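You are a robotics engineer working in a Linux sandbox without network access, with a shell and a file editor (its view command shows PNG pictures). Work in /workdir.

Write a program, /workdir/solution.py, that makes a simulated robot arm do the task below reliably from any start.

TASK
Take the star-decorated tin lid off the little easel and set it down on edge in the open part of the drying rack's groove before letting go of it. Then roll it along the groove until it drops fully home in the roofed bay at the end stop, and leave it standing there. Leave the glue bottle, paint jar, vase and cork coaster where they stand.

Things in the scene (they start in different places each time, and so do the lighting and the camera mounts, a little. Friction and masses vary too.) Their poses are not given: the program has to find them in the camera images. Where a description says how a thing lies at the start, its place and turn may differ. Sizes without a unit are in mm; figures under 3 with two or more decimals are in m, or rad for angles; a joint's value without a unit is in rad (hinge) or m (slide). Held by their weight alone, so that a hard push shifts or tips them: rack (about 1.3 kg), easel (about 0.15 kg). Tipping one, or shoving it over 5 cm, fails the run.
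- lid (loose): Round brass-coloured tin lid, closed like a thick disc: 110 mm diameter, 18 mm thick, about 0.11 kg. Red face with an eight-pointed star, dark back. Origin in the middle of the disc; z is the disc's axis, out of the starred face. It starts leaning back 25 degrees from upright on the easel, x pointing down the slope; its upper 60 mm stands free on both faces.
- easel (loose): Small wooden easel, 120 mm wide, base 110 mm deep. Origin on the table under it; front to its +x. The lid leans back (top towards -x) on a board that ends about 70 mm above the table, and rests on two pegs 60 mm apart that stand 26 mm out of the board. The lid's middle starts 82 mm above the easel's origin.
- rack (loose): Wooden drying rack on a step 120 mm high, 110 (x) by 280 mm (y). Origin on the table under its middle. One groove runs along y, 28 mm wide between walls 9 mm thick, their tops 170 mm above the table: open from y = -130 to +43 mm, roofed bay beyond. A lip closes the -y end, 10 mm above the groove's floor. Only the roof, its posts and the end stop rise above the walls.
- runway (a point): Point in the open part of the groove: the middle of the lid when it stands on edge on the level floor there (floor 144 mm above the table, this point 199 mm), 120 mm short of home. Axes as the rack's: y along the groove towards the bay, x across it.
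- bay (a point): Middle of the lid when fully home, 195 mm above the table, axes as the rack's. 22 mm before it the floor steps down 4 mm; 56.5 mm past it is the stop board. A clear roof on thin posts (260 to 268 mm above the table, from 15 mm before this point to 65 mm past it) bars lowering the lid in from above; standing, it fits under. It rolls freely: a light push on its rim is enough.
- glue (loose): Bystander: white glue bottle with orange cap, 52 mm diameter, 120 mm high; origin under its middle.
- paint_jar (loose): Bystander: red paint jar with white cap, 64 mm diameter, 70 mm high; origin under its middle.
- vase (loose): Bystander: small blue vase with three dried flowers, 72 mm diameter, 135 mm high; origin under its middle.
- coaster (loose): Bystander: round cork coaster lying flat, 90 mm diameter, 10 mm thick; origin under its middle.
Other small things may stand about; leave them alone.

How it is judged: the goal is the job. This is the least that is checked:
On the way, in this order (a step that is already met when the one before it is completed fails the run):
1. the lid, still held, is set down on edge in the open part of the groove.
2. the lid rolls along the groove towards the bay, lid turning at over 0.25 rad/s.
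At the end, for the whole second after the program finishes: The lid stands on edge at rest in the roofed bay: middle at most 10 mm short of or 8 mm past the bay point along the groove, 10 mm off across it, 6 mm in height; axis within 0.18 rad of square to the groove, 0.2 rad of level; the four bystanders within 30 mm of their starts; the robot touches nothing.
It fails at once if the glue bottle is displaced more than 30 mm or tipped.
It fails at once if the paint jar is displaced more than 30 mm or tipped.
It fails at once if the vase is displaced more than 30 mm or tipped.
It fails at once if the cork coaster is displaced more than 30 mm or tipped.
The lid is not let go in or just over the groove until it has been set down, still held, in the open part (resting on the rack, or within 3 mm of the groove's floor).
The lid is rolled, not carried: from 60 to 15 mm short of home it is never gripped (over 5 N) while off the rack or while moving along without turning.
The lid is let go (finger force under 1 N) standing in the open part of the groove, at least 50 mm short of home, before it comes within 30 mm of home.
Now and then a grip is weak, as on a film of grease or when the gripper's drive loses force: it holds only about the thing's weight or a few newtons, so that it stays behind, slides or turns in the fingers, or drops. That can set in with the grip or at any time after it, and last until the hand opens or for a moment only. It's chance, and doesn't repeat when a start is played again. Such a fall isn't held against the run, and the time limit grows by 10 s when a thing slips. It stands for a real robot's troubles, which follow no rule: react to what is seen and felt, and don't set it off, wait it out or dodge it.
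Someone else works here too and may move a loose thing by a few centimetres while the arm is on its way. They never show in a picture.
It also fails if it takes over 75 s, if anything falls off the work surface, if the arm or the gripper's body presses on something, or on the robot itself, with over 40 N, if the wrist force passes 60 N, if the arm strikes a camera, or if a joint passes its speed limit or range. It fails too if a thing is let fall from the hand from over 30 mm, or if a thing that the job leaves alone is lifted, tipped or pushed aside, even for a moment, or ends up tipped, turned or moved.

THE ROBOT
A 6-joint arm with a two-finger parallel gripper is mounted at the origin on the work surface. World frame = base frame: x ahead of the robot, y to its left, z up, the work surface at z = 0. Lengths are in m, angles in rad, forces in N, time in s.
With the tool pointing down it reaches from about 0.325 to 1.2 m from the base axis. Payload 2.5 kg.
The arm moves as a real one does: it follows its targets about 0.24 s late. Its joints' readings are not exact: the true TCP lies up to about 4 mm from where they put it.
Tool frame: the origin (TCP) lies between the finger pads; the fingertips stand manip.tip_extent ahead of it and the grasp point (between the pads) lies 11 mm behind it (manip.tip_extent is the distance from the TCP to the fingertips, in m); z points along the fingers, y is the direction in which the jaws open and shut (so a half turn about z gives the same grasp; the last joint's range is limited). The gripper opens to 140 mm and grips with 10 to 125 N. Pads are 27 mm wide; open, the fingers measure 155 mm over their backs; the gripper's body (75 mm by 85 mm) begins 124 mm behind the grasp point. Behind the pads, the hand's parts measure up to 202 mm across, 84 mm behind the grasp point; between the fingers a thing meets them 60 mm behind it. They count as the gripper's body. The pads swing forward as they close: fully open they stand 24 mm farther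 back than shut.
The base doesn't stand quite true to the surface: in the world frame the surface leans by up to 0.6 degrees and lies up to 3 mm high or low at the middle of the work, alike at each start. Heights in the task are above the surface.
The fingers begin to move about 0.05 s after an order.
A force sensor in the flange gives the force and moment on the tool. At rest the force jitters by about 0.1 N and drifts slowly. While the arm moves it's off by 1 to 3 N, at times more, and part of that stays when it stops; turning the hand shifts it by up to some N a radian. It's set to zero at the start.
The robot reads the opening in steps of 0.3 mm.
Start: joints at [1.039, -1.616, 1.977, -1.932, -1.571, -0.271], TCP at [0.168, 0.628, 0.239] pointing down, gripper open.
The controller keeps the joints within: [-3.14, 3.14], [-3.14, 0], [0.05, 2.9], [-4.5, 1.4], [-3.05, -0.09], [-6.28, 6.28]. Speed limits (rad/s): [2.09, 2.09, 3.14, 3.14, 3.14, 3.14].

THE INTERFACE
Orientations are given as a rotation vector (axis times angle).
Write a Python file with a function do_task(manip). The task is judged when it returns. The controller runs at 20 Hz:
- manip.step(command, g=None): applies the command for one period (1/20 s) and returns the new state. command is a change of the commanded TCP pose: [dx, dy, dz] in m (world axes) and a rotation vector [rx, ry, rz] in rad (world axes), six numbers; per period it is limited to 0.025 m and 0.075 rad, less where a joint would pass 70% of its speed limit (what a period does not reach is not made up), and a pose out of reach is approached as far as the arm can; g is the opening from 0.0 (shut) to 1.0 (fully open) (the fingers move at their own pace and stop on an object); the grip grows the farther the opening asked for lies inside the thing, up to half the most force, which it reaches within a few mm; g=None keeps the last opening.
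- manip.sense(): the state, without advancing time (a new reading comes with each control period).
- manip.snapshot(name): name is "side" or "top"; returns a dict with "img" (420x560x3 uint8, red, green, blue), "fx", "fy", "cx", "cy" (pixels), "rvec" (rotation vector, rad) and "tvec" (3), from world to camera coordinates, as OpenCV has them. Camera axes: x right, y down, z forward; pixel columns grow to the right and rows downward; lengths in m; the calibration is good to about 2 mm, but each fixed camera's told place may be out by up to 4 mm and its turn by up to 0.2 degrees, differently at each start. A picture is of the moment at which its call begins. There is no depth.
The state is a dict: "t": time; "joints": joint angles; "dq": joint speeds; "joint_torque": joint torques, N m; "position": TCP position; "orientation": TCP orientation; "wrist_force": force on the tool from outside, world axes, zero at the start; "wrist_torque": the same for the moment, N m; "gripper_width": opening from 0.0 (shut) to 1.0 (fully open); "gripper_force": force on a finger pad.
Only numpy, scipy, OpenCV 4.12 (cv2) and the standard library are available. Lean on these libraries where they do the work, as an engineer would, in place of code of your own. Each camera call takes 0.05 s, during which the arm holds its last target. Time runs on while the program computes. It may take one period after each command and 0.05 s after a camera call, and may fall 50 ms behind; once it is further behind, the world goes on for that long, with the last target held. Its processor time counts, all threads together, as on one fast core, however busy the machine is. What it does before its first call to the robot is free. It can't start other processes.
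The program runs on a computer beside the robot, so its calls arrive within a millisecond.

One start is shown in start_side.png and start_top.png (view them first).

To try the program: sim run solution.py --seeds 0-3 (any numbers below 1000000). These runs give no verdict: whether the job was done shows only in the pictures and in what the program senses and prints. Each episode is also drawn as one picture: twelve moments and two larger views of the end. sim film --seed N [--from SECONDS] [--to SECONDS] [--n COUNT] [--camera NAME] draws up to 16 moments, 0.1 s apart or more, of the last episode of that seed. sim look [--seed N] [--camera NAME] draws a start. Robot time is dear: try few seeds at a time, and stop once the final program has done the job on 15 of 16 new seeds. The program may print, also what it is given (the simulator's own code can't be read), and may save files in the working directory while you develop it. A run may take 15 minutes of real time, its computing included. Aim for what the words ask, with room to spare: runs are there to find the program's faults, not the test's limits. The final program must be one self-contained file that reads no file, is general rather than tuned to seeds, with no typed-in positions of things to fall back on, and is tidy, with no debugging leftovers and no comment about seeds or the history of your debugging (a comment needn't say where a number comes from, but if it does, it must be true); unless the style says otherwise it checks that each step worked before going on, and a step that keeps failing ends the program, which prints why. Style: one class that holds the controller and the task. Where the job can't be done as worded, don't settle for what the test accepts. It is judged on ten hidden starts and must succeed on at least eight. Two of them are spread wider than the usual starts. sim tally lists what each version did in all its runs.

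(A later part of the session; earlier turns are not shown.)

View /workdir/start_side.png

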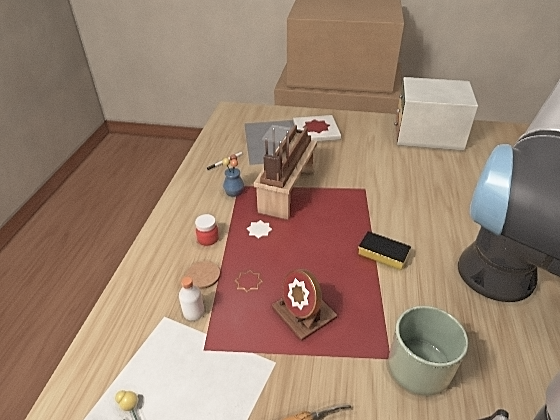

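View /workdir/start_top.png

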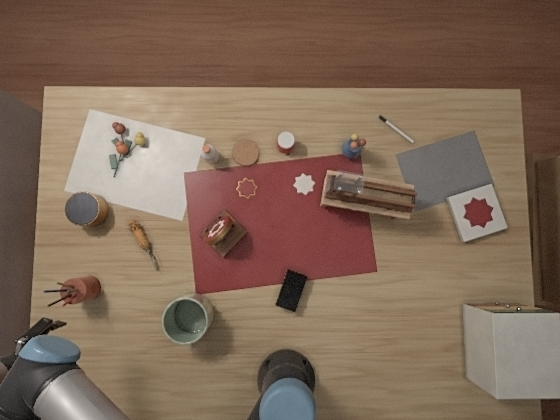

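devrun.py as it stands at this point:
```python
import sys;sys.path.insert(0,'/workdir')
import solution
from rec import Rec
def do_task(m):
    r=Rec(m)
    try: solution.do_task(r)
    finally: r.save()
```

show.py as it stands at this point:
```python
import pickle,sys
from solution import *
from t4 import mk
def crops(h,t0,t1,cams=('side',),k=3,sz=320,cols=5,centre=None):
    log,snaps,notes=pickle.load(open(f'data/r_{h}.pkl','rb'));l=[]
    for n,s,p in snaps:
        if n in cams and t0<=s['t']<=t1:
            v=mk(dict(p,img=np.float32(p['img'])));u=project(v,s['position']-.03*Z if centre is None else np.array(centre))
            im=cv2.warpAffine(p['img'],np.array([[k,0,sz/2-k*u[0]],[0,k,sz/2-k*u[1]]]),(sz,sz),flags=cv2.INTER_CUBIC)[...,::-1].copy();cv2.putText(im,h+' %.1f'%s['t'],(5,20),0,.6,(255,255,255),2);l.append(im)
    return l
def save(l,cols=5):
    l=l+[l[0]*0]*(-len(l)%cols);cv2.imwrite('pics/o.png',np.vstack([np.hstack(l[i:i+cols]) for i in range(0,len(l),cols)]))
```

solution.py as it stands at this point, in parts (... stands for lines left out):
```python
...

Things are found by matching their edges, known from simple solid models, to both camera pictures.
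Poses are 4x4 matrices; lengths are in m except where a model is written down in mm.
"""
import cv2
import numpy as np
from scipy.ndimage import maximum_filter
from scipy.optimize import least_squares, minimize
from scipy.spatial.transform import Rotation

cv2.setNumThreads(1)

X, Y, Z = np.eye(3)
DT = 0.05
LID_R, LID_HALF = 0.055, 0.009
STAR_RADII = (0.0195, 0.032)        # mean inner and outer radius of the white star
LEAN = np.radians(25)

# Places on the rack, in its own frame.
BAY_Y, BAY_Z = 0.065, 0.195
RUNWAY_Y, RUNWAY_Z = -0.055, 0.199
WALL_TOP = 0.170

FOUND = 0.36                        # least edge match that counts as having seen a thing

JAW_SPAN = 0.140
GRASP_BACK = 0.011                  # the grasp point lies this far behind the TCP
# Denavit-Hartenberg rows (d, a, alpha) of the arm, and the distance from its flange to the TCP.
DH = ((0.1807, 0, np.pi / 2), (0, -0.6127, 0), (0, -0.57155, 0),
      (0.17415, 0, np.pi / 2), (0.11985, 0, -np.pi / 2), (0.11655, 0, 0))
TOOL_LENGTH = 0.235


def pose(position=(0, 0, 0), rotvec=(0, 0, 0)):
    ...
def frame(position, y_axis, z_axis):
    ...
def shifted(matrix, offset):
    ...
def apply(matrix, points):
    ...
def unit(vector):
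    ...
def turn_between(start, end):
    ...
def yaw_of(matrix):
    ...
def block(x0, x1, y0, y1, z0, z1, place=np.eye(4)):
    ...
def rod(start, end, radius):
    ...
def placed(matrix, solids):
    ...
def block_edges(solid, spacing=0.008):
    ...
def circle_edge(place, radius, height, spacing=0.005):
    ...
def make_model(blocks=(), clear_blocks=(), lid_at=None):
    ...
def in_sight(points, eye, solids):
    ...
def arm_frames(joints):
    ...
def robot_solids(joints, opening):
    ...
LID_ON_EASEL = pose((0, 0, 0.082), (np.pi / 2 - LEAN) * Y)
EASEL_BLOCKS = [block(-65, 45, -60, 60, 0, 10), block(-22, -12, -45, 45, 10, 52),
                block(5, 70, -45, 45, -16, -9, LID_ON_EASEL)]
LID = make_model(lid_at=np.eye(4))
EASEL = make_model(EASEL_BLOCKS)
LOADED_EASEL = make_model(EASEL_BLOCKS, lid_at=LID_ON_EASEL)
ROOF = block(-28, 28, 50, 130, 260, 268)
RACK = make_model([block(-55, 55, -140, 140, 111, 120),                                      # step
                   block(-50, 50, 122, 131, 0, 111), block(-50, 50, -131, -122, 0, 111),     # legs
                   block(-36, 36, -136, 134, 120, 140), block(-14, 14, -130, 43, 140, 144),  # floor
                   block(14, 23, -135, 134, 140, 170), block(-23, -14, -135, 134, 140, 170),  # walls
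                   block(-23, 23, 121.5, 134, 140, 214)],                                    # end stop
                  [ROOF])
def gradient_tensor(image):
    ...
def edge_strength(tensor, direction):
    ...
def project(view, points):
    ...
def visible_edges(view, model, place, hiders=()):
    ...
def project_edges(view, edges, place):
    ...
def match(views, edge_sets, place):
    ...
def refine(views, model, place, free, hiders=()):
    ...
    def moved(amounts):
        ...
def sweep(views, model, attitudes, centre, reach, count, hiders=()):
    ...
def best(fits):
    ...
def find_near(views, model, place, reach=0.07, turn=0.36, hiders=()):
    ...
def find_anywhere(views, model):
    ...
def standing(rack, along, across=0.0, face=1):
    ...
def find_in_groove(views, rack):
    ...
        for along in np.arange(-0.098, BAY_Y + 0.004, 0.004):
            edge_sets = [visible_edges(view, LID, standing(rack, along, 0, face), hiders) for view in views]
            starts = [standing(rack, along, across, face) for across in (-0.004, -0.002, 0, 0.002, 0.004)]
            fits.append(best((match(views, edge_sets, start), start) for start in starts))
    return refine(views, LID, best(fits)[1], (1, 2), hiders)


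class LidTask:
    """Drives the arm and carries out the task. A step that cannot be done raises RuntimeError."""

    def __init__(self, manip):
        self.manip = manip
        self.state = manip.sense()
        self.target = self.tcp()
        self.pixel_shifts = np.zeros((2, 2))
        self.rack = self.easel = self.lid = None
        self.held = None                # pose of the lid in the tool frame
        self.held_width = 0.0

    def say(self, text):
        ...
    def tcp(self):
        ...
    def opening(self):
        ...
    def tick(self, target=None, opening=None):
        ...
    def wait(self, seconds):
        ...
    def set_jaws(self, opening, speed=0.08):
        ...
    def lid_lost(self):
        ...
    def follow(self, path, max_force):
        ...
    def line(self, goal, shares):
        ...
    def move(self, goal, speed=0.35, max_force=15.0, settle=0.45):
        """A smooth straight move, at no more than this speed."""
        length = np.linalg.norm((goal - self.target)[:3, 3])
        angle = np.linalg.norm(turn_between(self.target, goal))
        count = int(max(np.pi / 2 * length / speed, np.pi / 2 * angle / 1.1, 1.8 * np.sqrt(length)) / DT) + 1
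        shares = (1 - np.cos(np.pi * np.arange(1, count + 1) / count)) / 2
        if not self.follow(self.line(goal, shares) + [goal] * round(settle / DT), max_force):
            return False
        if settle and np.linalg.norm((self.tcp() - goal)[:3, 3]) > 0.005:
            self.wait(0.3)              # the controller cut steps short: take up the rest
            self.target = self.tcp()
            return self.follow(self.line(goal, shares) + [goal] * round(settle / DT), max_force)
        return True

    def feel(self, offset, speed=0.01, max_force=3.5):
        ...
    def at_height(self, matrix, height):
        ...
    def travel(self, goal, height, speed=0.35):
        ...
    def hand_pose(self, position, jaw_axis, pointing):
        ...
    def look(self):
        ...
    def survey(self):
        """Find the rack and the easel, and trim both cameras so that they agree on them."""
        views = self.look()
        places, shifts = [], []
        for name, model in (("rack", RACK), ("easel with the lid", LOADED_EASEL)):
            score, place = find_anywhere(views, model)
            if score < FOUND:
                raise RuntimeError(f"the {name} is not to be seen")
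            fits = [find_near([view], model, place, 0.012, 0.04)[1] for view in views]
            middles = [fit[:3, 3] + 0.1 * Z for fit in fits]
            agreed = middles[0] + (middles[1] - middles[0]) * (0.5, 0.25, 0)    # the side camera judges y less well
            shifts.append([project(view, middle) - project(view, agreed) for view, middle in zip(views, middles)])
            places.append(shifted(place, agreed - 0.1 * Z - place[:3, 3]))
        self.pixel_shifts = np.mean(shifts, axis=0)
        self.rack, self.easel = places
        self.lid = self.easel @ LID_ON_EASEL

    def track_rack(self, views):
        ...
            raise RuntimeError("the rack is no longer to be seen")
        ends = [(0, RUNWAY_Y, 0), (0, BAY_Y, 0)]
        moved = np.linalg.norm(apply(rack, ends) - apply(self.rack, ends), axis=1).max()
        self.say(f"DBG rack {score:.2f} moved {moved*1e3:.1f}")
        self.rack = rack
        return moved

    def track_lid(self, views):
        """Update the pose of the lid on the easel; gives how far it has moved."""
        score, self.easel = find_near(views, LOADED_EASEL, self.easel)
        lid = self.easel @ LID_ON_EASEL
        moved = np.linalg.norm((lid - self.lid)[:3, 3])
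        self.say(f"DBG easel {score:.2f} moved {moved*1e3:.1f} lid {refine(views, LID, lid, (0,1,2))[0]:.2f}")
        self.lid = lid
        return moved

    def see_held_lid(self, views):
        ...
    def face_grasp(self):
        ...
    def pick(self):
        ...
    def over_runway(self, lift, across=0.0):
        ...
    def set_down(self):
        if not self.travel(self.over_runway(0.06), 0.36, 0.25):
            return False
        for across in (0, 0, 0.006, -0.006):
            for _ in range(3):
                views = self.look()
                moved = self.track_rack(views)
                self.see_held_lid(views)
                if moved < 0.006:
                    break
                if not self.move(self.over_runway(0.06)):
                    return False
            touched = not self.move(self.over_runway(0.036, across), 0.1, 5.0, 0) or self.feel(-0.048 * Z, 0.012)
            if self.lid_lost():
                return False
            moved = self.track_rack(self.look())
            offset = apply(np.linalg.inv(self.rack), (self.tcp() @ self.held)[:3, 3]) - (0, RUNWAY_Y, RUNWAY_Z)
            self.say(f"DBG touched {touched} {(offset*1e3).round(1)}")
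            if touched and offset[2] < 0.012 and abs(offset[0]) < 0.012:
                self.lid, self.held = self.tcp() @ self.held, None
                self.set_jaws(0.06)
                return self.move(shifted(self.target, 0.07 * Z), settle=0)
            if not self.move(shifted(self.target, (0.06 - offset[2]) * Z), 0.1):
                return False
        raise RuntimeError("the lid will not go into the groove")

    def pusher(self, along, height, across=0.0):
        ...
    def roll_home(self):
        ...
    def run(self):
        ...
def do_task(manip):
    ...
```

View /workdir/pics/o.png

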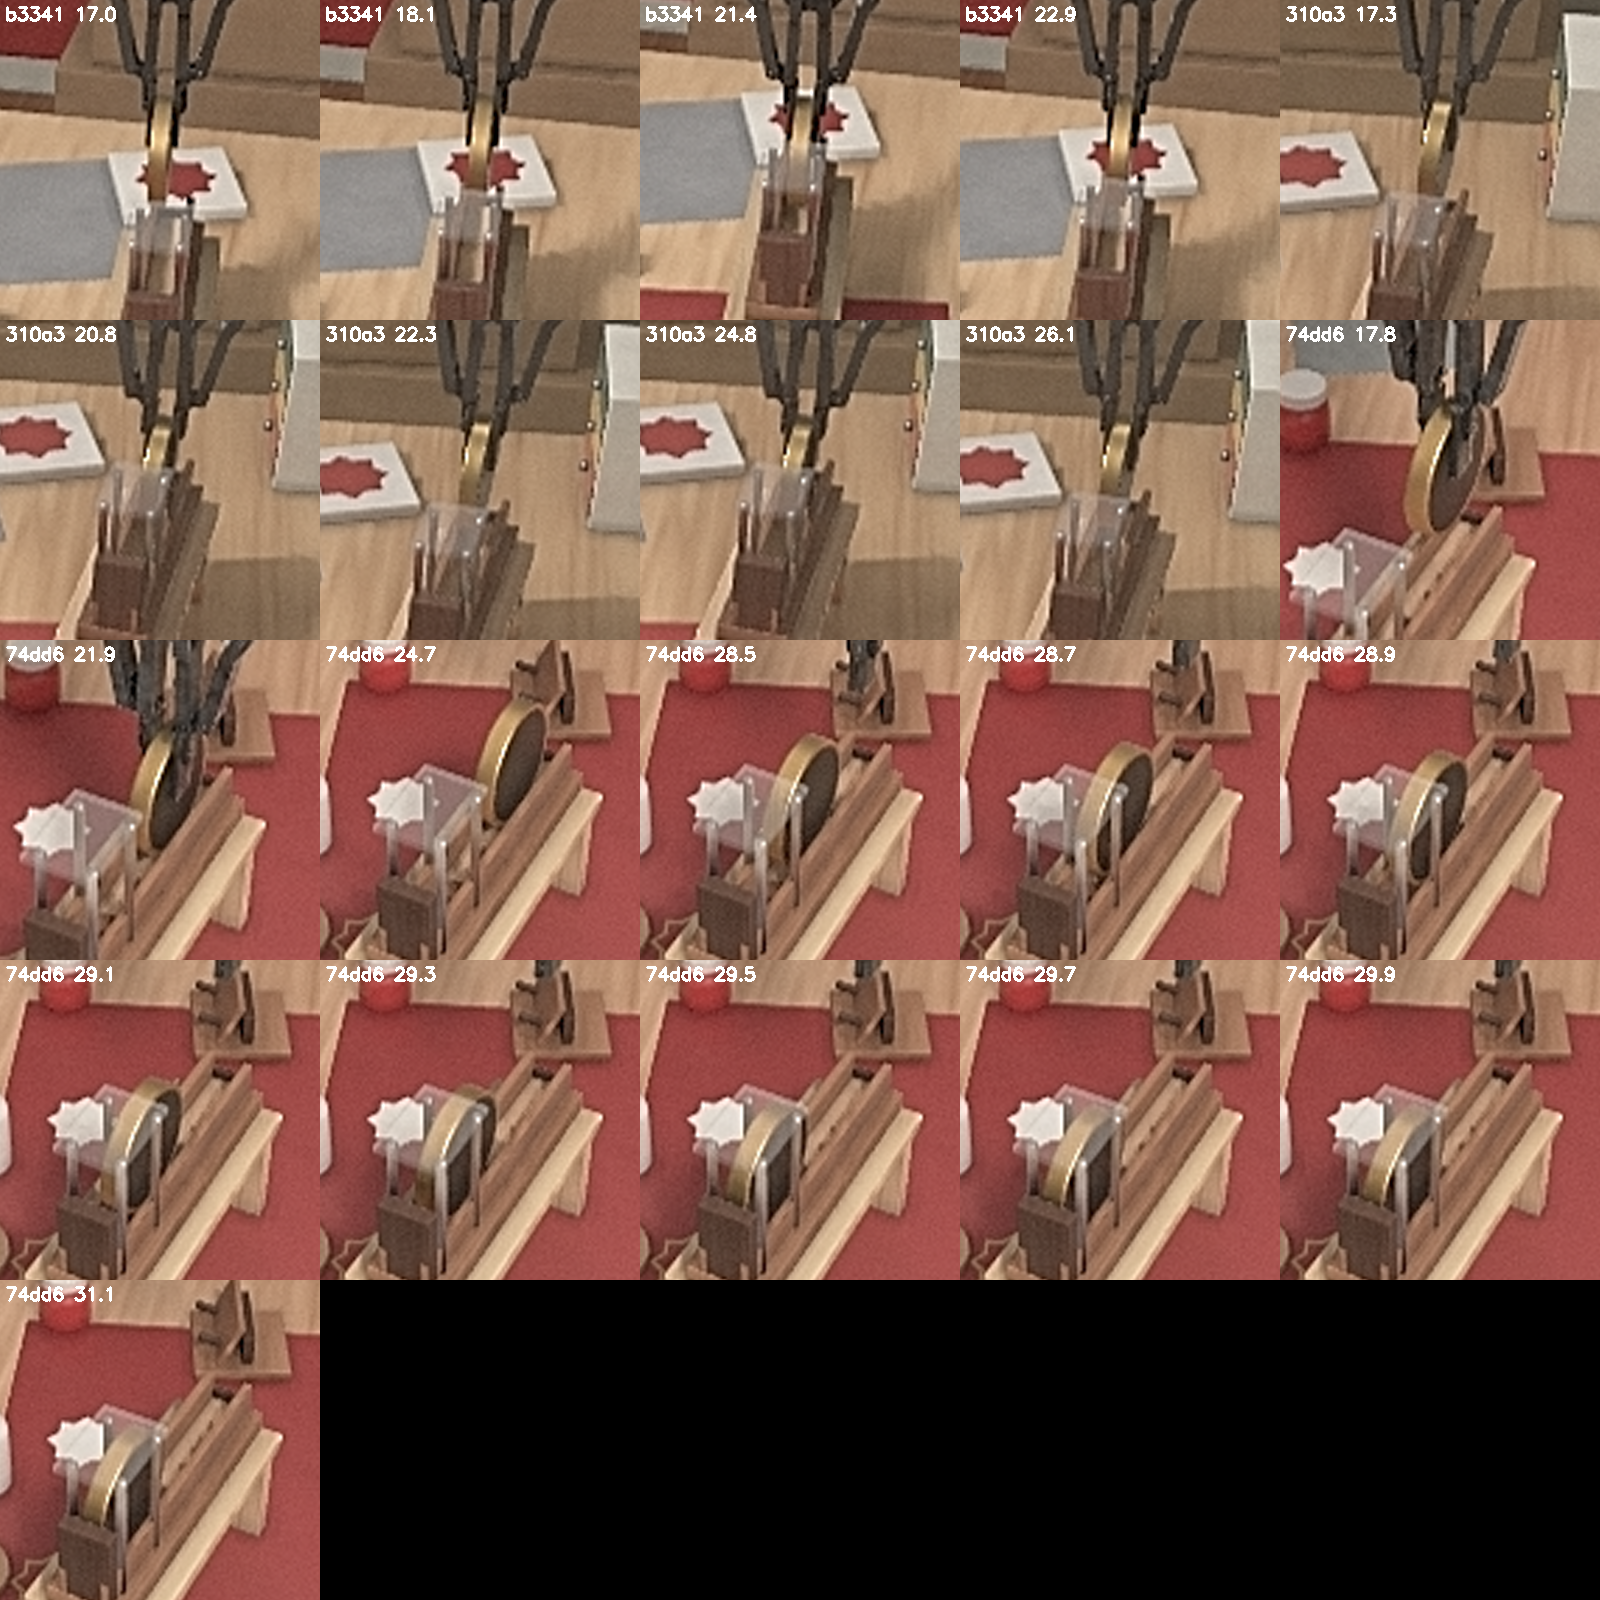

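```bash
cd /workdir; python3 - <<'E'
s=open('body.py').read()
a=s.index('class LidTask'); 
s=s[:a]+'''def find_fallen(views, earlier_views, rack, easel):
    """Find the lid lying or leaning anywhere, by the edges that the earlier views lack; gives (score, pose)."""
    fresh = []
    for view, earlier in zip(views, earlier_views):
        now, before = (np.linalg.norm(v["tensor"], axis=2, keepdims=True) for v in (view, earlier))
        fresh.append({**view, "tensor": view["tensor"] * (now > 3 * before)})

    def attitudes(tilts, support):
        return [pose((support + LID_R * np.sin(tilt) + LID_HALF * abs(np.cos(tilt))) * Z, heading * Z)
                @ pose(rotvec=tilt * Y) for tilt in np.radians(tilts)
                for heading in np.linspace(0, 2 * np.pi, 1 + int(20 * np.sin(tilt)), endpoint=False)]

    hiders = placed(rack, RACK[2]) + placed(easel, EASEL[2])
    starts = sweep(fresh, LID, attitudes((0, 180), 0), (0.55, 0), (0.4, 0.7), 3)
    starts += sweep(fresh, LID, attitudes(range(15, 180, 15), 0), (0.55, 0), (0.3, 0.5), 6)
    for support in (0.01, 0.024):
        starts += sweep(fresh, LID, attitudes(range(0, 181, 18), support), easel[:2, 3], (0.08, 0.08), 2, hiders)
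    for support in (0.12, 0.145, WALL_TOP):
        starts += sweep(fresh, LID, attitudes(range(0, 181, 18), support), rack[:2, 3], (0.08, 0.14), 2, hiders)
    fits = [refine(fresh, LID, start, range(5), hiders) for start in starts]
    score, lid = best(fits)
    return score, refine(views, LID, lid, range(5), hiders)[1]


def clearance(points, solids):
    """Least distance from the points to the boxes round the solids."""
    return min(np.linalg.norm(np.maximum(abs(apply(np.linalg.inv(place), points)) - half, 0), axis=1).min()
               for place, half, _ in solids)


def pad_setback(opening):
    """How far the pads stand behind their shut place: they swing on links 100 mm long."""
    return 0.1 - np.sqrt(0.1 ** 2 - (opening / 2 - 0.005) ** 2)


'''+s[a:]
s=s.replace('''        self.target = self.tcp()
        self.pixel_shifts = np.zeros((2, 2))
        self.rack = self.easel = self.lid = None
        self.held = None                # pose of the lid in the tool frame
        self.held_width = 0.0
''','''        self.start = self.target = self.tcp()
        self.pixel_shifts = np.zeros((2, 2))
        self.first_views = None
        self.rack = self.easel = self.lid = None
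        self.lid_place = "easel"        # or "groove", or "elsewhere"
        self.held = None                # pose of the lid in the tool frame as it was gripped
        self.held_width = 0.0
        self.sag = 0.0                  # how far it has slid down in the fingers since
        self.hand_error = 0.0           # the hand as seen less the hand as read, across the groove
''')
s=s.replace('''        views = self.look()
        places, shifts''','''        views = self.first_views = self.look()
        places, shifts''')
a=s.index('    def track_lid')
s=s[:a]+'''    def sight_lid(self, views):
        """Look for the lid where it is thought to be, and update its pose; gives whether it is there."""
        if self.lid_place == "easel":
            self.easel = find_near(views, LOADED_EASEL, self.easel)[1]
            score, lid = refine(views, LID, self.easel @ LID_ON_EASEL, (0, 1, 2), placed(self.easel, EASEL[2]))
            self.lid = self.easel @ LID_ON_EASEL
            self.say(f"DBG on easel {score:.2f} {((lid - self.lid)[:3, 3] * 1e3).round(1)}")
            return score > LID_FOUND and np.linalg.norm((lid - self.lid)[:3, 3]) < 0.008
        if self.lid_place == "groove":
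            self.track_rack(views)
            score, self.lid = find_in_groove(views, self.rack)
        else:
            attitude = shifted(self.lid, (*-self.lid[:2, 3], 0))
            start = sweep(views, LID, [attitude], self.lid[:2, 3], (0.05, 0.05), 1)[0]
            score, self.lid = refine(views, LID, start, (0, 1, 2))
        self.say(f"DBG {self.lid_place} {score:.2f} {(self.in_rack(self.lid) * 1e3).round(1)}")
        return score > LID_FOUND

    def search_lid(self):
        """Find a lid that is not where it should be, with the arm out of the cameras' way."""
        self.must(self.travel(self.at_height(self.start, CARRY_HEIGHT), CARRY_HEIGHT, 0.45), "drawing back")
        for _ in range(3):
            views = self.look()
            self.lid_place = "easel"
            self.track_rack(views)
            if self.sight_lid(views):
                return
            self.easel = find_near(views, EASEL, self.easel)[1]
            score, self.lid = find_fallen(views, self.first_views, self.rack, self.easel)
            self.say(f"DBG fallen {score:.2f} {self.lid[:3, 3].round(3)} {self.lid[:3, 2].round(2)}")
            across, along, height = self.in_rack(self.lid)
            in_groove = abs(across) < 0.012 and abs(along) < 0.11 and abs(height - RUNWAY_Z) < 0.015
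            self.lid_place = "groove" if in_groove else "elsewhere"
            seen = self.lid
            if score > FOUND and self.sight_lid(self.look()) and np.linalg.norm((self.lid - seen)[:3, 3]) < 0.01:
                return
        raise RuntimeError("the lid is nowhere to be seen at rest")

    def sight_held_lid(self, views, sags):
        """Measure the hand's error across the groove, and choose among these sags, with the side camera."""
        gripped, across = self.tcp() @ self.held, self.rack[:3, 0]
        hiders = placed(self.rack, RACK[2])
        fits = []
        for sag in sags:
            edge_sets = [visible_edges(views[1], LID, shifted(gripped, -sag * Z), hiders)]
            fits += [(match(views[1:], edge_sets, shifted(gripped, error * across - sag * Z)), error, sag)
                     for error in np.arange(-0.011, 0.0111, 0.001)]
        score, error, sag = best(fits)
        self.say(f"DBG held {score:.2f} {error*1e3:.1f} sag {sag*1e3:.1f}")
        if score > FOUND:
            self.hand_error, self.sag = error, sag

    def in_rack(self, matrix):
        return apply(np.linalg.inv(self.rack), matrix[:3, 3])

    # ---- taking the lid ----

    def face_grasp(self):
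        """Hand pose that pinches the two faces of a steep lid from up its slope."""
        axis = self.lid[:3, 2]
        down = unit(axis * axis[2] - Z)
        return self.hand_pose(self.lid[:3, 3] - (GRIP_RADIUS - GRASP_BACK) * down, axis, down)

    def rim_grasp(self):
        """Hand pose that spans a lying lid from rim to rim, turned to where there is most room."""
        up = self.lid[:3, 2] * np.sign(self.lid[2, 2])
        solids = placed(self.rack, [*RACK[2], ROOF]) + placed(self.easel, EASEL[2])
        outline = np.array([(x * thick, y * wide, z) for x in (-1, 0, 1) for y in (-1, 1) for thick, wide, z in (
            (0.014, 0.076, -0.016), (0.014, 0.078, -0.055), (0.019, 0.101, -0.095), (0.04, 0.043, -0.135),
            (0.045, 0.045, -0.2))])
        top = self.first_views[0]
        clutter = cv2.GaussianBlur(np.linalg.norm(top["tensor"], axis=2) ** 0.5, (0, 0), 3)
        outward = np.arctan2(self.lid[1, 3], self.lid[0, 3])
        options = []
        for turn in np.radians(np.arange(-180, 180, 10)):
            jaw_axis = unit(np.cross(up, (np.cos(outward + turn), np.sin(outward + turn), 0)))
            pointing = np.sin(RIM_TILT) * np.cross(jaw_axis, up) - np.cos(RIM_TILT) * up
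            tips = self.lid[:3, 3] - 0.002 * up
            hand = self.hand_pose(tips + (pad_setback(2 * LID_R) - self.manip.tip_extent) * pointing, jaw_axis, pointing)
            points = apply(hand, outline)
            if np.hypot(*apply(hand, -0.42 * Z)[:2]) < 0.23 or points[:, 2].min() < 0:
                continue
            pixels = np.float32(project(top, points)[None])
            merit = (min(clearance(points, solids), 0.02) - 0.1 * cv2.remap(clutter, pixels, None, cv2.INTER_LINEAR).mean()
                     - 0.001 * abs(turn) - 0.03 * abs(jaw_axis[2]) - 0.02 * pointing[2])
            options.append((merit, hand))
        if not options:
            raise RuntimeError("the lid lies where the hand cannot take it")
        return best(options)[1]

    def pick(self):
        """Grip the lid and lift it clear; gives whether the hand then holds it."""
        if self.lid_place == "groove" and self.in_rack(self.lid)[1] > -0.008:
            raise RuntimeError("the lid fell into the groove too near the roof to be taken out and set down")
        by_rim = abs(self.lid[2, 2]) > 0.65
        grasp, opening = (self.rim_grasp(), JAW_SPAN) if by_rim else (self.face_grasp(), 0.07)
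        standoff = pose(-0.075 * Z)
        self.tick(opening=opening)
        near = np.linalg.norm((self.target - grasp @ standoff)[:3, 3]) < 0.05
        self.must(self.move(grasp @ standoff) if near else self.travel(grasp @ standoff, CARRY_HEIGHT), "reaching")
        for _ in range(4):
            lid = self.lid
            if not self.sight_lid(self.look()):
                return False
            grasp = shifted(grasp, (self.lid - lid)[:3, 3]) if by_rim else self.face_grasp()
            if np.linalg.norm((self.lid - lid)[:3, 3]) > 0.004:
                self.must(self.move(grasp @ standoff), "following the lid")
            elif self.close_in_on_rim(grasp) if by_rim else self.close_in_on_faces(grasp):
                break
            else:
                self.must(self.move(grasp @ standoff, 0.15), "backing off")
        else:
            return False
        self.set_jaws(0.09 if by_rim else 0)
        self.say(f"DBG grip {self.opening()*1e3:.1f} {self.state['gripper_force']:.1f}")
        if abs(self.opening() - 2 * (LID_R if by_rim else LID_HALF)) > 0.005 or self.state["gripper_force"] < FIRM_GRIP:
            self.say("no firm grip on the lid")
            self.set_jaws(opening)
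            self.must(self.move(grasp @ standoff, 0.15), "backing off")
            return False
        self.held, self.held_width, self.sag = np.linalg.inv(grasp) @ self.lid, self.opening(), 0.0
        return self.carry(self.move(shifted(self.target, 0.04 * (Z if by_rim else -grasp[:3, 2])), 0.1, settle=0))

    def close_in_on_faces(self, grasp):
        """Bring the open fingers astride the lid; gives False if they met something or the lid has moved."""
        if not self.move(grasp, 0.08, max_force=5.0):
            return False
        if self.lid_place != "easel":
            return True
        easel = find_near(self.look(), LOADED_EASEL, self.easel)[1]
        return np.linalg.norm((easel - self.easel)[:3, 3]) < 0.008

    def close_in_on_rim(self, grasp):
        """Bring the open fingers down beside the rim; gives False if they met something too soon."""
        swing = pad_setback(JAW_SPAN) - pad_setback(2 * LID_R)
        if not self.move(shifted(grasp, 0.018 * Z), 0.08, max_force=5.0, settle=0.2):
            return False
        if self.lid[2, 3] > LID_HALF + 0.008:
            return not self.feel(-0.018 * Z)
        # Flat on the table: touch the table, then rise by what the pads will swing forward.
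        if not self.feel(-0.042 * Z, 0.012) or self.tcp()[2, 3] > grasp[2, 3] - 0.002:
            return False
        return self.move(shifted(self.target, (swing + 0.002) * Z), max_force=np.inf, settle=0.3)

    # ---- setting it down ----

    def over_runway(self, lift, across=0.0):
        """Hand pose that holds the lid on edge this far above the runway point."""
        if self.held_width < LID_R:
            hand = self.hand_pose((0, 0, 0), self.rack[:3, 0], -Z)
        else:
            outward = self.rack[:3, 0] * np.sign(self.rack[:3, 0] @ self.rack[:3, 3])
            pointing = -np.cos(RIM_TILT) * outward - np.sin(RIM_TILT) * Z
            options = [frame((0, 0, 0), sign * self.rack[:3, 1], pointing) for sign in (1, -1)]
            hand = min(options, key=lambda option: abs((option @ self.held)[2, 2]))
        middle = apply(self.rack, (across - self.hand_error, RUNWAY_Y, RUNWAY_Z + lift + self.sag))
        return shifted(hand, middle - (hand @ self.held)[:3, 3])

    def set_down(self):
        """Stand the held lid in the groove and let go; gives False if it is lost on the way."""
        high, low = 0.15, 0.05
        hover = self.over_runway(high)
        if self.held_width > LID_R:     # turn about the vertical first, so that the hand never points up
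            hover = frame(hover[:3, 3], hover[:3, 1], -Z)
        if not self.carry(self.travel(hover, hover[2, 3], 0.25)):
            return False
        for across in (0, 0, 0.005, -0.005):
            if not self.carry(self.move(self.over_runway(high), 0.2, settle=0.3)):
                return False
            views = self.look()
            self.track_rack(views)
            self.sight_held_lid(views, np.arange(-0.003, 0.046, 0.003))
            self.sag = max(self.sag, 0.0)
            for _ in range(3):
                if not self.carry(self.move(self.over_runway(low, across), 0.15)):
                    return False
                views = self.look()
                if self.track_rack(views) < 0.004:
                    break
            touched = self.feel(-(low + 0.012 + self.sag) * Z, 0.012)
            if self.lid_lost():
                return False
            self.track_rack(self.look())
            off_middle, along, height = self.in_rack(self.tcp() @ self.held) + (self.hand_error, 0, -self.sag)
            self.say(f"DBG touched {touched} {off_middle*1e3:.1f} {(height-RUNWAY_Z)*1e3:.1f}")
            if touched and height < RUNWAY_Z + 0.012 and abs(off_middle) < 0.012 and along < -0.008:
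                self.let_go()
                return True
            self.say("the lid is not on the groove's floor: lifting it again")
            if not self.carry(self.move(shifted(self.target, 0.04 * Z), 0.1, np.inf, settle=0)):
                return False
        raise RuntimeError("the lid will not go into the groove")

    def let_go(self):
        self.held, self.lid_place = None, "groove"
        self.set_jaws(min(self.held_width + 0.04, JAW_SPAN))
        self.must(self.move(self.target @ pose(-0.07 * Z), settle=0), "letting go")

    # ---- rolling it home ----

    def pusher(self, across, along, height):
        return self.hand_pose(apply(self.rack, (across - self.hand_error, along, height)), self.rack[:3, 0], -Z)

    def stroke(self, across, along):
        """Set the lid rolling with the shut fingers.

        The back of a rolling rim goes up as fast as it goes forward. The fingers do the same, for
        pushed level, their pads would brake the rim and slide the lid along.
        """
        contact, height, speed = along - LID_R - PAD_WIDTH / 2, 0.186, 0.07
        if (self.move(self.pusher(across, contact - 0.02, 0.28), settle=0)
                and self.move(self.pusher(across, contact - 0.02, height), 0.1, max_force=5.0)):
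            advances = np.arange(-0.02, min(0.035, BAY_Y - along - 0.006), speed * DT)
            self.follow([self.pusher(across, contact + a, height + max(a + 0.003, 0)) for a in advances], 5.0)
        self.must(self.move(shifted(self.target, 0.08 * Z - 0.02 * self.rack[:3, 1]), settle=0), "leaving the groove")

    def roll_home(self):
        """Stroke the lid until it is seen in the bay; gives False if it is not in the groove."""
        for _ in range(6):
            self.must(self.move(self.pusher(0, -0.19, 0.30)), "making way for the cameras")
            self.tick(opening=0)
            if not self.sight_lid(self.look()):
                return False
            across, along, _ = self.in_rack(self.lid)
            if along > BAY_Y - 0.011:
                return True
            self.stroke(np.clip(across, -0.003, 0.003), along)
        raise RuntimeError("the lid does not roll home")

    # ---- the whole job ----

    def must(self, arrived, doing):
        if not arrived:
            raise RuntimeError(f"the hand ran into something while {doing}")

    def carry(self, arrived):
        """Gives whether the lid is still in the hand after a move."""
        self.must(arrived or self.lid_lost(), "carrying the lid")
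        return not self.lid_lost()

    def run(self):
        self.survey()
        for _ in range(4):
            if self.pick() and self.set_down() and self.roll_home():
                self.say("the lid is home")
                return
            self.say("the lid is not in hand: looking for it")
            self.held = None
            self.wait(0.4)
            if not (self.lid_place == "easel" and self.sight_lid(self.look())):
                self.search_lid()
        raise RuntimeError("the lid keeps getting away")


def do_task(manip):
    task = LidTask(manip)
    try:
        task.run()
    except RuntimeError as error:
        task.say(f"giving up: {error}")
'''
open('body.py','w').write(s)
h=open('head.py').read()
h=h.replace('''having seen a thing
''','''having seen a thing
LID_FOUND = 0.42                    # the same for the lid alone, which has fewer edges
''').replace('''JAW_SPAN = 0.140
''','''JAW_SPAN, PAD_WIDTH = 0.140, 0.027
FIRM_GRIP = 25.0                    # N
GRIP_RADIUS = 0.025                 # the faces are pinched this far above the lid's middle
RIM_TILT = np.radians(20)           # lean of the hand from the lid's axis when it spans the rim
CARRY_HEIGHT = 0.33                 # the fingers clear everything on the table at this TCP height
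''').replace("import least_squares, minimize","import minimize")
open('head.py','w').write(h)
E
cat head.py body.py > solution.py; sim run devrun.py --seeds 3,7,1,5
```

```text
seed 3: ran (34.74 s, 4.99 s of it while the program computed)
  peaks (forces smoothed over 0.04 s; joint_speed as a share of its limit): {'wrist_N': 13.85, 'joint_speed': 0.31}; upsets: ['rack was moved 25 mm at 18.1 s']
  printed:
      7.5 s  DBG on easel 0.63 [-0.3 -2.8 -2.5]
     11.0 s  DBG grip 16.6 60.7
     16.9 s  DBG rack 0.54 moved 0.5
     16.9 s  DBG held 0.66 0.0 sag 3.0
     18.7 s  DBG rack 0.55 moved 24.9
     19.7 s  DBG rack 0.55 moved 0.7
     24.8 s  DBG rack 0.55 moved 0.8
     24.8 s  DBG touched True -0.4 1.6
     27.5 s  DBG rack 0.54 moved 0.7
     27.5 s  DBG groove 0.57 [ -0.3 -61.  199. ]
     32.8 s  DBG rack 0.55 moved 0.2
     32.8 s  DBG groove 0.57 [ -0.  70. 195.]
     32.8 s  the lid is home
    log b3341
seed 7: ran (33.75 s, 4.65 s of it while the program computed)
  peaks (forces smoothed over 0.04 s; joint_speed as a share of its limit): {'wrist_N': 15.68, 'joint_speed': 0.33}
  printed:
      7.1 s  DBG on easel 0.68 [ 0.5 -1.2 -2.2]
     10.7 s  DBG grip 16.6 60.8
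     17.0 s  DBG rack 0.49 moved 0.7
     17.0 s  DBG held 0.60 2.0 sag 3.0
     18.8 s  DBG rack 0.50 moved 0.6
     23.8 s  DBG rack 0.50 moved 0.0
     23.8 s  DBG touched True 0.0 2.3
     26.6 s  DBG rack 0.50 moved 0.2
     26.6 s  DBG groove 0.53 [ -4.2 -58.5 199. ]
     31.8 s  DBG rack 0.50 moved 0.5
     31.8 s  DBG groove 0.46 [ -3.8  70.7 195. ]
     31.8 s  the lid is home
    log 310a3
seed 1: ran (66.45 s, 6.95 s of it while the program computed)
  peaks (forces smoothed over 0.04 s; joint_speed as a share of its limit): {'wrist_N': 13.85, 'joint_speed': 0.3}
  printed:
      7.5 s  DBG on easel 0.57 [0.5 1.3 1.8]
     11.1 s  DBG grip 17.9 3.8
     11.1 s  no firm grip on the lid
     13.2 s  the lid is not in hand: looking for it
     13.7 s  DBG on easel 0.60 [0.5 0.3 1.1]
     14.6 s  DBG on easel 0.60 [0.4 0.9 1.8]
     18.1 s  DBG grip 16.6 60.6
     23.7 s  DBG rack 0.57 moved 0.4
     23.7 s  DBG held 0.57 0.0 sag 6.0
     25.5 s  DBG rack 0.55 moved 1.0
     30.7 s  DBG rack 0.56 moved 1.1
     30.7 s  DBG touched True -1.2 -0.3
     33.5 s  DBG rack 0.55 moved 0.2
     33.5 s  DBG groove 0.54 [ -2.4 -52.2 199. ]
     38.8 s  DBG rack 0.55 moved 1.5
     38.8 s  DBG groove 0.45 [ -0.3  49.6 197.7]
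     44.3 s  DBG rack 0.55 moved 0.3
     44.3 s  DBG groove 0.45 [ -0.7  49.1 197.7]
     49.9 s  DBG rack 0.55 moved 0.3
     49.9 s  DBG groove 0.45 [ -0.6  49.  197.7]
     55.4 s  DBG rack 0.55 moved 0.1
     55.4 s  DBG groove 0.45 [ -0.5  49.3 197.7]
     60.9 s  DBG rack 0.55 moved 0.1
     60.9 s  DBG groove 0.46 [ -0.5  48.5 197.7]
     65.2 s  giving up: the lid does not roll home
    log 3da35
seed 5: ran (33.69 s, 4.74 s of it while the program computed)
  peaks (forces smoothed over 0.04 s; joint_speed as a share of its limit): {'wrist_N': 14.55, 'joint_speed': 0.29}
  printed:
      7.8 s  DBG on easel 0.61 [ 0.4 -0.4 -0.2]
     11.3 s  DBG grip 16.6 60.7
     17.0 s  DBG rack 0.47 moved 1.1
     17.0 s  DBG held 0.65 0.0 sag -3.0
     18.9 s  DBG rack 0.48 moved 0.4
     23.6 s  DBG rack 0.49 moved 0.9
     23.6 s  DBG touched True 1.4 4.6
     26.4 s  DBG rack 0.48 moved 0.9
     26.4 s  DBG groove 0.54 [ -0.7 -53.3 199. ]
     31.7 s  DBG rack 0.48 moved 0.4
     31.7 s  DBG groove 0.52 [ -1.7  68.2 195. ]
     31.7 s  the lid is home
    log f3b50
seed 1 drawn, picture: /workdir/pics/film_16_1.png
seed 3 drawn, picture: /workdir/pics/film_16_3.png
seed 5 drawn, picture: /workdir/pics/film_16_5.png
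seed 7 drawn, picture: /workdir/pics/film_16_7.png
4 run
```

```bash
cd /workdir; cat > replay.py <<'E'
import pickle
from solution import *
class Fake:
    tip_extent=.008
    def __init__(s,h):
        s.log,s.snaps,_=pickle.load(open(f'data/r_{h}.pkl','rb'));s.i=0
        s.pairs=[i for i,x in enumerate(s.snaps) if x[0]=='top']
    def sense(s): return s.snaps[s.i][1]
    def snapshot(s,n): return s.snaps[s.i+(n=='side')][2]
def task(h):
    f=Fake(h);t=LidTask(f);t.say=lambda x:None;t.survey();return t
def at(t,k):
    f=t.manip;f.i=f.pairs[k];t.state=f.sense();V=t.look()
    for v,n in zip(V,('top','side')): v['img']=f.snapshot(n)['img']
    return V
def over(v,items,c,k=5,sz=400):
    u=project(v,c);M=np.array([[k,0,sz/2-k*u[0]],[0,k,sz/2-k*u[1]]])
    im=cv2.warpAffine(v['img'],M,(sz,sz),flags=cv2.INTER_CUBIC)[...,::-1].copy()
    for mod,T,hid,col in items:
        e=visible_edges(v,mod,T,hid)
        for p in project(v,apply(T,e[0])): cv2.circle(im,tuple(np.round(M@np.r_[p,1]).astype(int)),1,col,-1)
    return im
E
cat > t6.py <<'E'
from replay import *
from show import save
l=[]
for h in('3da35','310a3','b3341','f3b50'):
    t=task(h);V=at(t,-1);t.track_rack(V);hid=placed(t.rack,RACK[2]);s,L=find_in_groove(V,t.rack);c=apply(t.rack,(0,.05,.2))
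    for v in V: l+=[over(v,[],c),over(v,[(LID,L,hid,(0,255,0))],c)]
    for v in V: print(h,[round(float(max(match([v],[visible_edges(v,LID,standing(t.rack,a,0,f),hid)],standing(t.rack,a,x,f)) for x in(-.004,-.002,0,.002,.004) for f in(1,))),2) for a in np.arange(-.095,.076,.01)])
save(l,4)
E
python3 t6.py
```

View /workdir/pics/o.png

```text
3da35 [0.28, 0.27, 0.31, 0.4, 0.45, 0.45, 0.37, 0.35, 0.38, 0.37, 0.4, 0.41, 0.42, 0.46, 0.47, 0.42, 0.34, 0.35]
3da35 [0.23, 0.24, 0.24, 0.26, 0.28, 0.31, 0.32, 0.35, 0.33, 0.32, 0.3, 0.32, 0.32, 0.35, 0.41, 0.44, 0.44, 0.46]
310a3 [0.31, 0.34, 0.35, 0.46, 0.46, 0.43, 0.39, 0.41, 0.38, 0.37, 0.36, 0.36, 0.36, 0.4, 0.41, 0.4, 0.42, 0.46]
310a3 [0.2, 0.23, 0.25, 0.25, 0.23, 0.21, 0.21, 0.25, 0.26, 0.27, 0.29, 0.36, 0.37, 0.38, 0.44, 0.41, 0.46, 0.46]
b3341 [0.38, 0.41, 0.44, 0.55, 0.55, 0.51, 0.49, 0.51, 0.44, 0.45, 0.46, 0.47, 0.49, 0.5, 0.51, 0.47, 0.44, 0.51]
b3341 [0.19, 0.24, 0.28, 0.3, 0.32, 0.37, 0.4, 0.41, 0.42, 0.39, 0.4, 0.43, 0.46, 0.42, 0.48, 0.49, 0.55, 0.57]
f3b50 [0.25, 0.28, 0.29, 0.34, 0.36, 0.41, 0.4, 0.38, 0.33, 0.34, 0.36, 0.42, 0.43, 0.44, 0.43, 0.4, 0.43, 0.38]
f3b50 [0.25, 0.3, 0.29, 0.25, 0.26, 0.28, 0.29, 0.29, 0.31, 0.34, 0.32, 0.49, 0.47, 0.45, 0.55, 0.5, 0.54, 0.48]
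```

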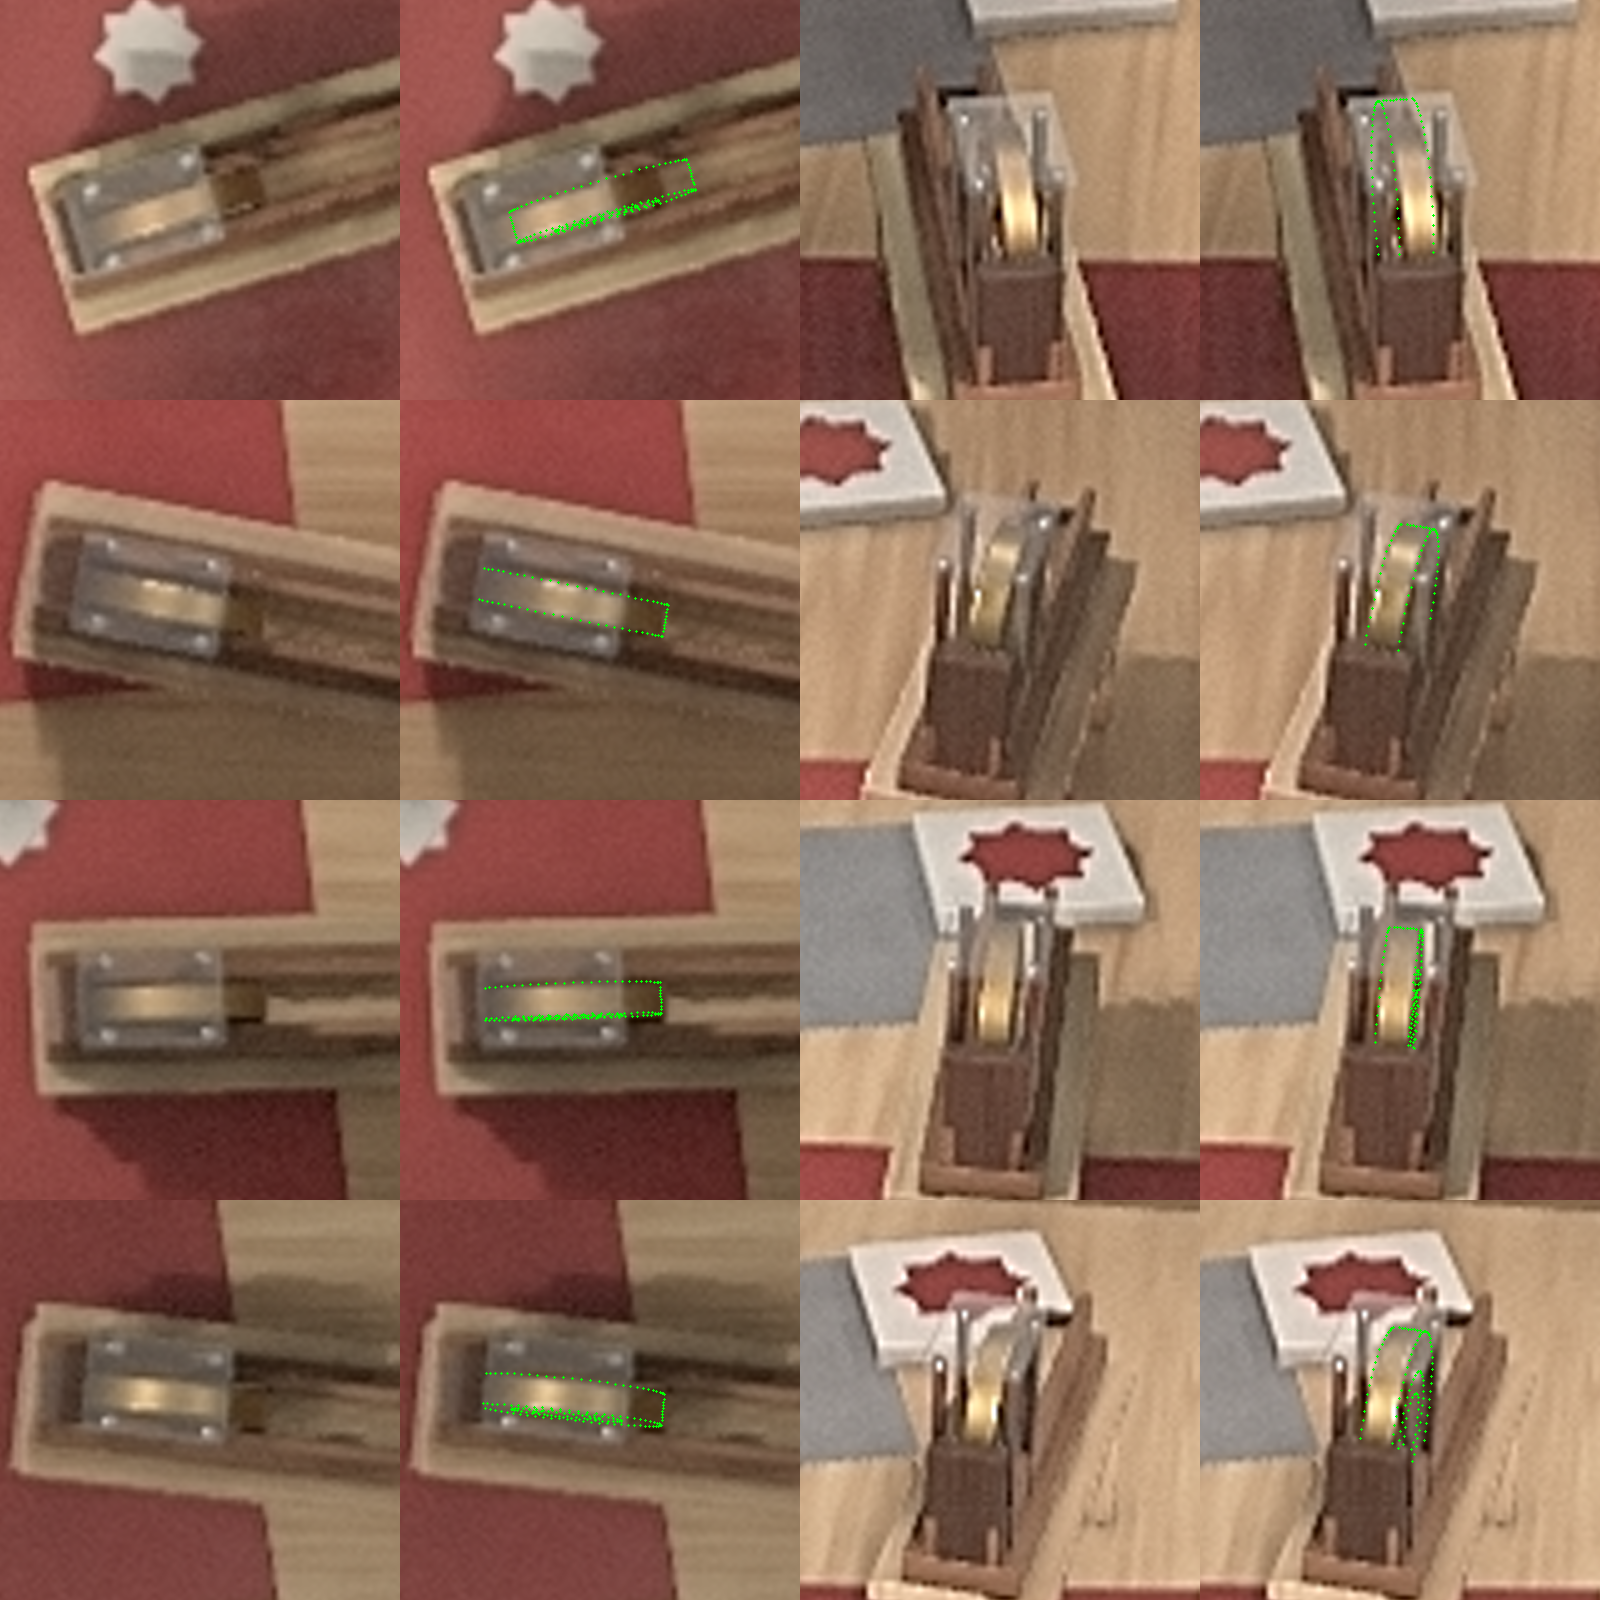

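```bash
cd /workdir; python3 - <<'E'
s=open('body.py').read()
def rep(a,b):
    global s
    assert s.count(a)==1,a
    s=s.replace(a,b)
a=s.index('    def stroke(');b=s.index('    # ---- the whole job')
s=s[:a]+'''    def get_behind_lid(self):
        """Lower the shut fingers behind the lid; gives where its middle is along the groove, at the least."""
        along = RUNWAY_Y
        for _ in range(4):
            self.must(self.move(self.pusher(along - 0.025, 0.28)), "going behind the lid")
            self.tick(opening=0)
            views = self.look()
            if self.track_rack(views) > 0.004:
                continue
            score, lid = find_in_groove(views, self.rack)
            self.say(f"DBG groove {score:.2f} {(self.in_rack(lid) * 1e3).round(1)}")
            if score > LID_FOUND and self.in_rack(lid)[1] < along - 0.01:
                along = self.in_rack(lid)[1]
            elif self.move(self.pusher(along - 0.025, PUSH_HEIGHT), 0.07, max_force=5.0, settle=0.2):
                return along
            else:
                self.leave_groove()
        raise RuntimeError("the fingers cannot get behind the lid")

    def stroke(self, along):
        """Roll the lid on from this place with the shut fingers; gives False if they are stopped.

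        The back of a rolling rim goes up as fast as it goes forward. The fingers do the same, for
        pushed level, their pads would brake the rim and slide the lid along.
        """
        advances = np.arange(-0.008, STROKE + 0.004, 0.06 * DT)
        return (self.move(self.pusher(along + advances[0], PUSH_HEIGHT), 0.1, max_force=5.0, settle=0.1)
                and self.follow([self.pusher(along + a, PUSH_HEIGHT + max(a + 0.004, 0)) for a in advances], 5.0))

    def leave_groove(self):
        self.must(self.move(shifted(self.target, -0.012 * self.rack[:3, 1]), 0.1, 25.0, settle=0)
                  and self.move(self.at_height(self.target, 0.30), 0.2), "leaving the groove")

    def roll_home(self):
        """Roll the lid into the bay; gives whether it is then felt standing against the end stop."""
        for _ in range(3):
            places = np.arange(self.get_behind_lid(), BAY_Y - STROKE - 0.012, STROKE)
            if all(self.stroke(along) for along in places) and self.track_rack(self.look()) < 0.004:
                self.move(self.pusher(places[-1] + STROKE - 0.008, PUSH_HEIGHT + 0.006), 0.1, 5.0, settle=0.1)
                self.move(self.pusher(BAY_Y - 0.012, PUSH_HEIGHT + 0.006), 0.04, 5.0, settle=0.1)
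                stopped = self.feel(0.026 * self.rack[:3, 1], 0.007, 3.0)
                hand = self.tcp()
                self.leave_groove()
                self.track_rack(self.look())
                along = self.in_rack(hand)[1] + PUSH_REACH
                self.say(f"DBG stop {stopped} {along*1e3:.1f}")
                if stopped and abs(along - BAY_Y) < 0.012:
                    return True
                if not stopped and not self.sight_lid(self.look()):
                    return False
            else:
                self.leave_groove()
            self.say("the lid was not felt at the end stop: rolling again")
        raise RuntimeError("the lid does not roll home")

'''+s[b:]
rep('''    def pusher(self, across, along, height):
        return self.hand_pose(apply(self.rack, (across - self.hand_error, along, height)), self.rack[:3, 0], -Z)
''','''    def pusher(self, along, height):
        """Hand pose in which the side of the shut fingers meets a lid whose middle is at this place."""
        return self.hand_pose(apply(self.rack, (-self.hand_error, along - PUSH_REACH, height)), self.rack[:3, 0], -Z)
''')
rep('''        return self.carry(self.move(shifted(self.target, 0.04 * (Z if by_rim else -grasp[:3, 2])), 0.1, settle=0))
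''','''        return self.carry(self.move(shifted(self.target, 0.04 * Z), 0.1, settle=0)) if by_rim else self.lift_out()

    def lift_out(self):
        """Draw the pinched lid up along its faces; if it slides, put it back and give False."""
        down, lift = self.target[:3, 2], 0.06
        if not self.carry(self.move(shifted(self.target, -lift * down), 0.1, settle=0.25)):
            return False
        views = self.look()
        slides = np.arange(-0.006, lift, 0.003)
        places = [shifted(self.tcp() @ self.held, slide * down) for slide in slides]
        score, slide = best((match(views, [visible_edges(view, LID, place) for view in views], place), slide)
                            for place, slide in zip(places, slides))
        self.say(f"DBG lifted {score:.2f} slide {slide*1e3:.1f}")
        if (score < LID_FOUND or slide < 0.011) and self.state["gripper_force"] > FIRM_GRIP:
            return True
        self.say("the grip is weak: putting the lid back")
        if self.move(shifted(self.target, max(lift - slide - 0.01, 0) * down), 0.06, 5.0, settle=0):
            self.feel(0.012 * down, 0.012, 2.5)
        self.held = None
        self.set_jaws(0.07)
        self.must(self.move(shifted(self.target, -lift * down), 0.15), "backing off")
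        return False
''')
rep('''            if touched and height < RUNWAY_Z + 0.012 and abs(off_middle) < 0.012 and along < -0.008:
''','''            # A weak grip lets the lid slide up unfelt; one that has slid down meets the floor early.
            if abs(off_middle) < 0.012 and along < -0.008 and (height < RUNWAY_Z + 0.012 or self.between_walls()):
''')
rep("            touched = self.feel(-(low","            touched = self.feel(-(low")
rep('''    def let_go(self):''','''    def between_walls(self):
        """Feel sideways for a wall; if there is one, stand the lid on the floor again and give True."""
        across = self.rack[:3, 0]
        self.move(shifted(self.target, 0.003 * Z), max_force=np.inf, settle=0.3)
        return (self.feel(0.013 * across, 0.007, 2.5)
                and self.move(shifted(self.target, -0.005 * across), max_force=np.inf, settle=0.3)
                and self.feel(-0.008 * Z))

    def let_go(self):''')
open('body.py','w').write(s)
h=open('head.py').read()
h=h.replace("JAW_SPAN, PAD_WIDTH = 0.140, 0.027","JAW_SPAN = 0.140").replace('''at this TCP height
''','''at this TCP height
PUSH_HEIGHT = 0.186                 # TCP height at the start of a stroke: the fingertips just clear the walls
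PUSH_REACH = LID_R + 0.0135         # from the TCP to the middle of a lid that the side of the pads touches
STROKE = 0.025                      # how far one stroke rolls the lid at the least
''')
open('head.py','w').write(h)
E
cat head.py body.py > solution.py; sim run devrun.py --seeds 1,2,4,6
```

```text
seed 1: ran (45.36 s, 4.66 s of it while the program computed)
  peaks (forces smoothed over 0.04 s; joint_speed as a share of its limit): {'wrist_N': 17.13, 'joint_speed': 0.3}
  printed:
      7.5 s  DBG on easel 0.57 [0.  0.1 0.6]
     11.0 s  DBG grip 16.6 60.5
     12.2 s  DBG lifted 0.47 slide -6.0
     17.1 s  DBG rack 0.57 moved 0.8
     17.1 s  DBG held 0.59 0.0 sag 9.0
     18.9 s  DBG rack 0.56 moved 0.9
     24.3 s  DBG rack 0.57 moved 0.8
     24.3 s  DBG touched True -1.5 -2.7
     27.0 s  DBG rack 0.56 moved 0.6
     27.0 s  DBG groove 0.52 [ -2.2 -48.8 199. ]
     38.4 s  DBG rack 0.57 moved 0.4
     43.7 s  DBG rack 0.57 moved 0.3
     43.7 s  DBG stop True 56.7
     43.7 s  the lid is home
    log 3da35
seed 2: ran (46.05 s, 4.45 s of it while the program computed)
  peaks (forces smoothed over 0.04 s; joint_speed as a share of its limit): {'wrist_N': 14.89, 'joint_speed': 0.6}
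  printed:
      8.2 s  DBG on easel 0.59 [-0.2  0.6  1.3]
     11.8 s  DBG grip 16.9 61.3
     13.0 s  DBG lifted 0.52 slide 6.0
     17.1 s  DBG rack 0.62 moved 1.9
     17.1 s  DBG held 0.79 2.0 sag -3.0
     18.9 s  DBG rack 0.58 moved 0.5
     24.3 s  DBG rack 0.57 moved 0.7
     24.3 s  DBG touched True 0.4 -2.5
     26.9 s  DBG rack 0.57 moved 0.3
     26.9 s  DBG groove 0.62 [ -2.5 -53.6 199. ]
     38.3 s  DBG rack 0.57 moved 0.4
     44.5 s  DBG rack 0.60 moved 0.9
     44.5 s  DBG stop True 62.3
     44.5 s  the lid is home
    log bd91b
seed 4: ran (47.25 s, 4.55 s of it while the program computed)
  peaks (forces smoothed over 0.04 s; joint_speed as a share of its limit): {'wrist_N': 13.77, 'joint_speed': 0.64}
  printed:
      8.8 s  DBG on easel 0.54 [0.  1.4 2.5]
     12.3 s  DBG grip 16.9 60.7
     13.5 s  DBG lifted 0.57 slide -6.0
     18.2 s  DBG rack 0.50 moved 3.2
     18.2 s  DBG held 0.68 -5.0 sag -3.0
     20.0 s  DBG rack 0.45 moved 0.8
     25.2 s  DBG rack 0.46 moved 0.3
     25.2 s  DBG touched True 0.9 -0.2
     27.8 s  DBG rack 0.47 moved 1.2
     27.8 s  DBG groove 0.54 [ -3.9 -57.3 199. ]
     39.2 s  DBG rack 0.48 moved 1.2
     45.7 s  DBG rack 0.49 moved 0.4
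     45.7 s  DBG stop True 64.8
     45.7 s  the lid is home
    log dfe51
seed 6: ran (47.41 s, 4.61 s of it while the program computed)
  peaks (forces smoothed over 0.04 s; joint_speed as a share of its limit): {'wrist_N': 12.62, 'joint_speed': 0.62}
  printed:
      8.9 s  DBG on easel 0.60 [0.3 1.8 2.4]
     12.5 s  DBG grip 16.9 61.0
     13.7 s  DBG lifted 0.62 slide 0.0
     18.2 s  DBG rack 0.56 moved 1.1
     18.2 s  DBG held 0.66 -2.0 sag 0.0
     20.0 s  DBG rack 0.51 moved 0.5
     25.2 s  DBG rack 0.51 moved 1.3
     25.2 s  DBG touched True 0.3 -0.9
     27.9 s  DBG rack 0.51 moved 1.9
     27.9 s  DBG groove 0.48 [ -3.9 -55.  199. ]
     39.3 s  DBG rack 0.51 moved 0.9
     45.8 s  DBG rack 0.54 moved 0.5
     45.8 s  DBG stop True 65.2
     45.8 s  the lid is home
    log def7e
seed 1 drawn, picture: /workdir/pics/film_20_1.png
seed 2 drawn, picture: /workdir/pics/film_20_2.png
seed 4 drawn, picture: /workdir/pics/film_20_4.png
seed 6 drawn, picture: /workdir/pics/film_20_6.png
4 run
```

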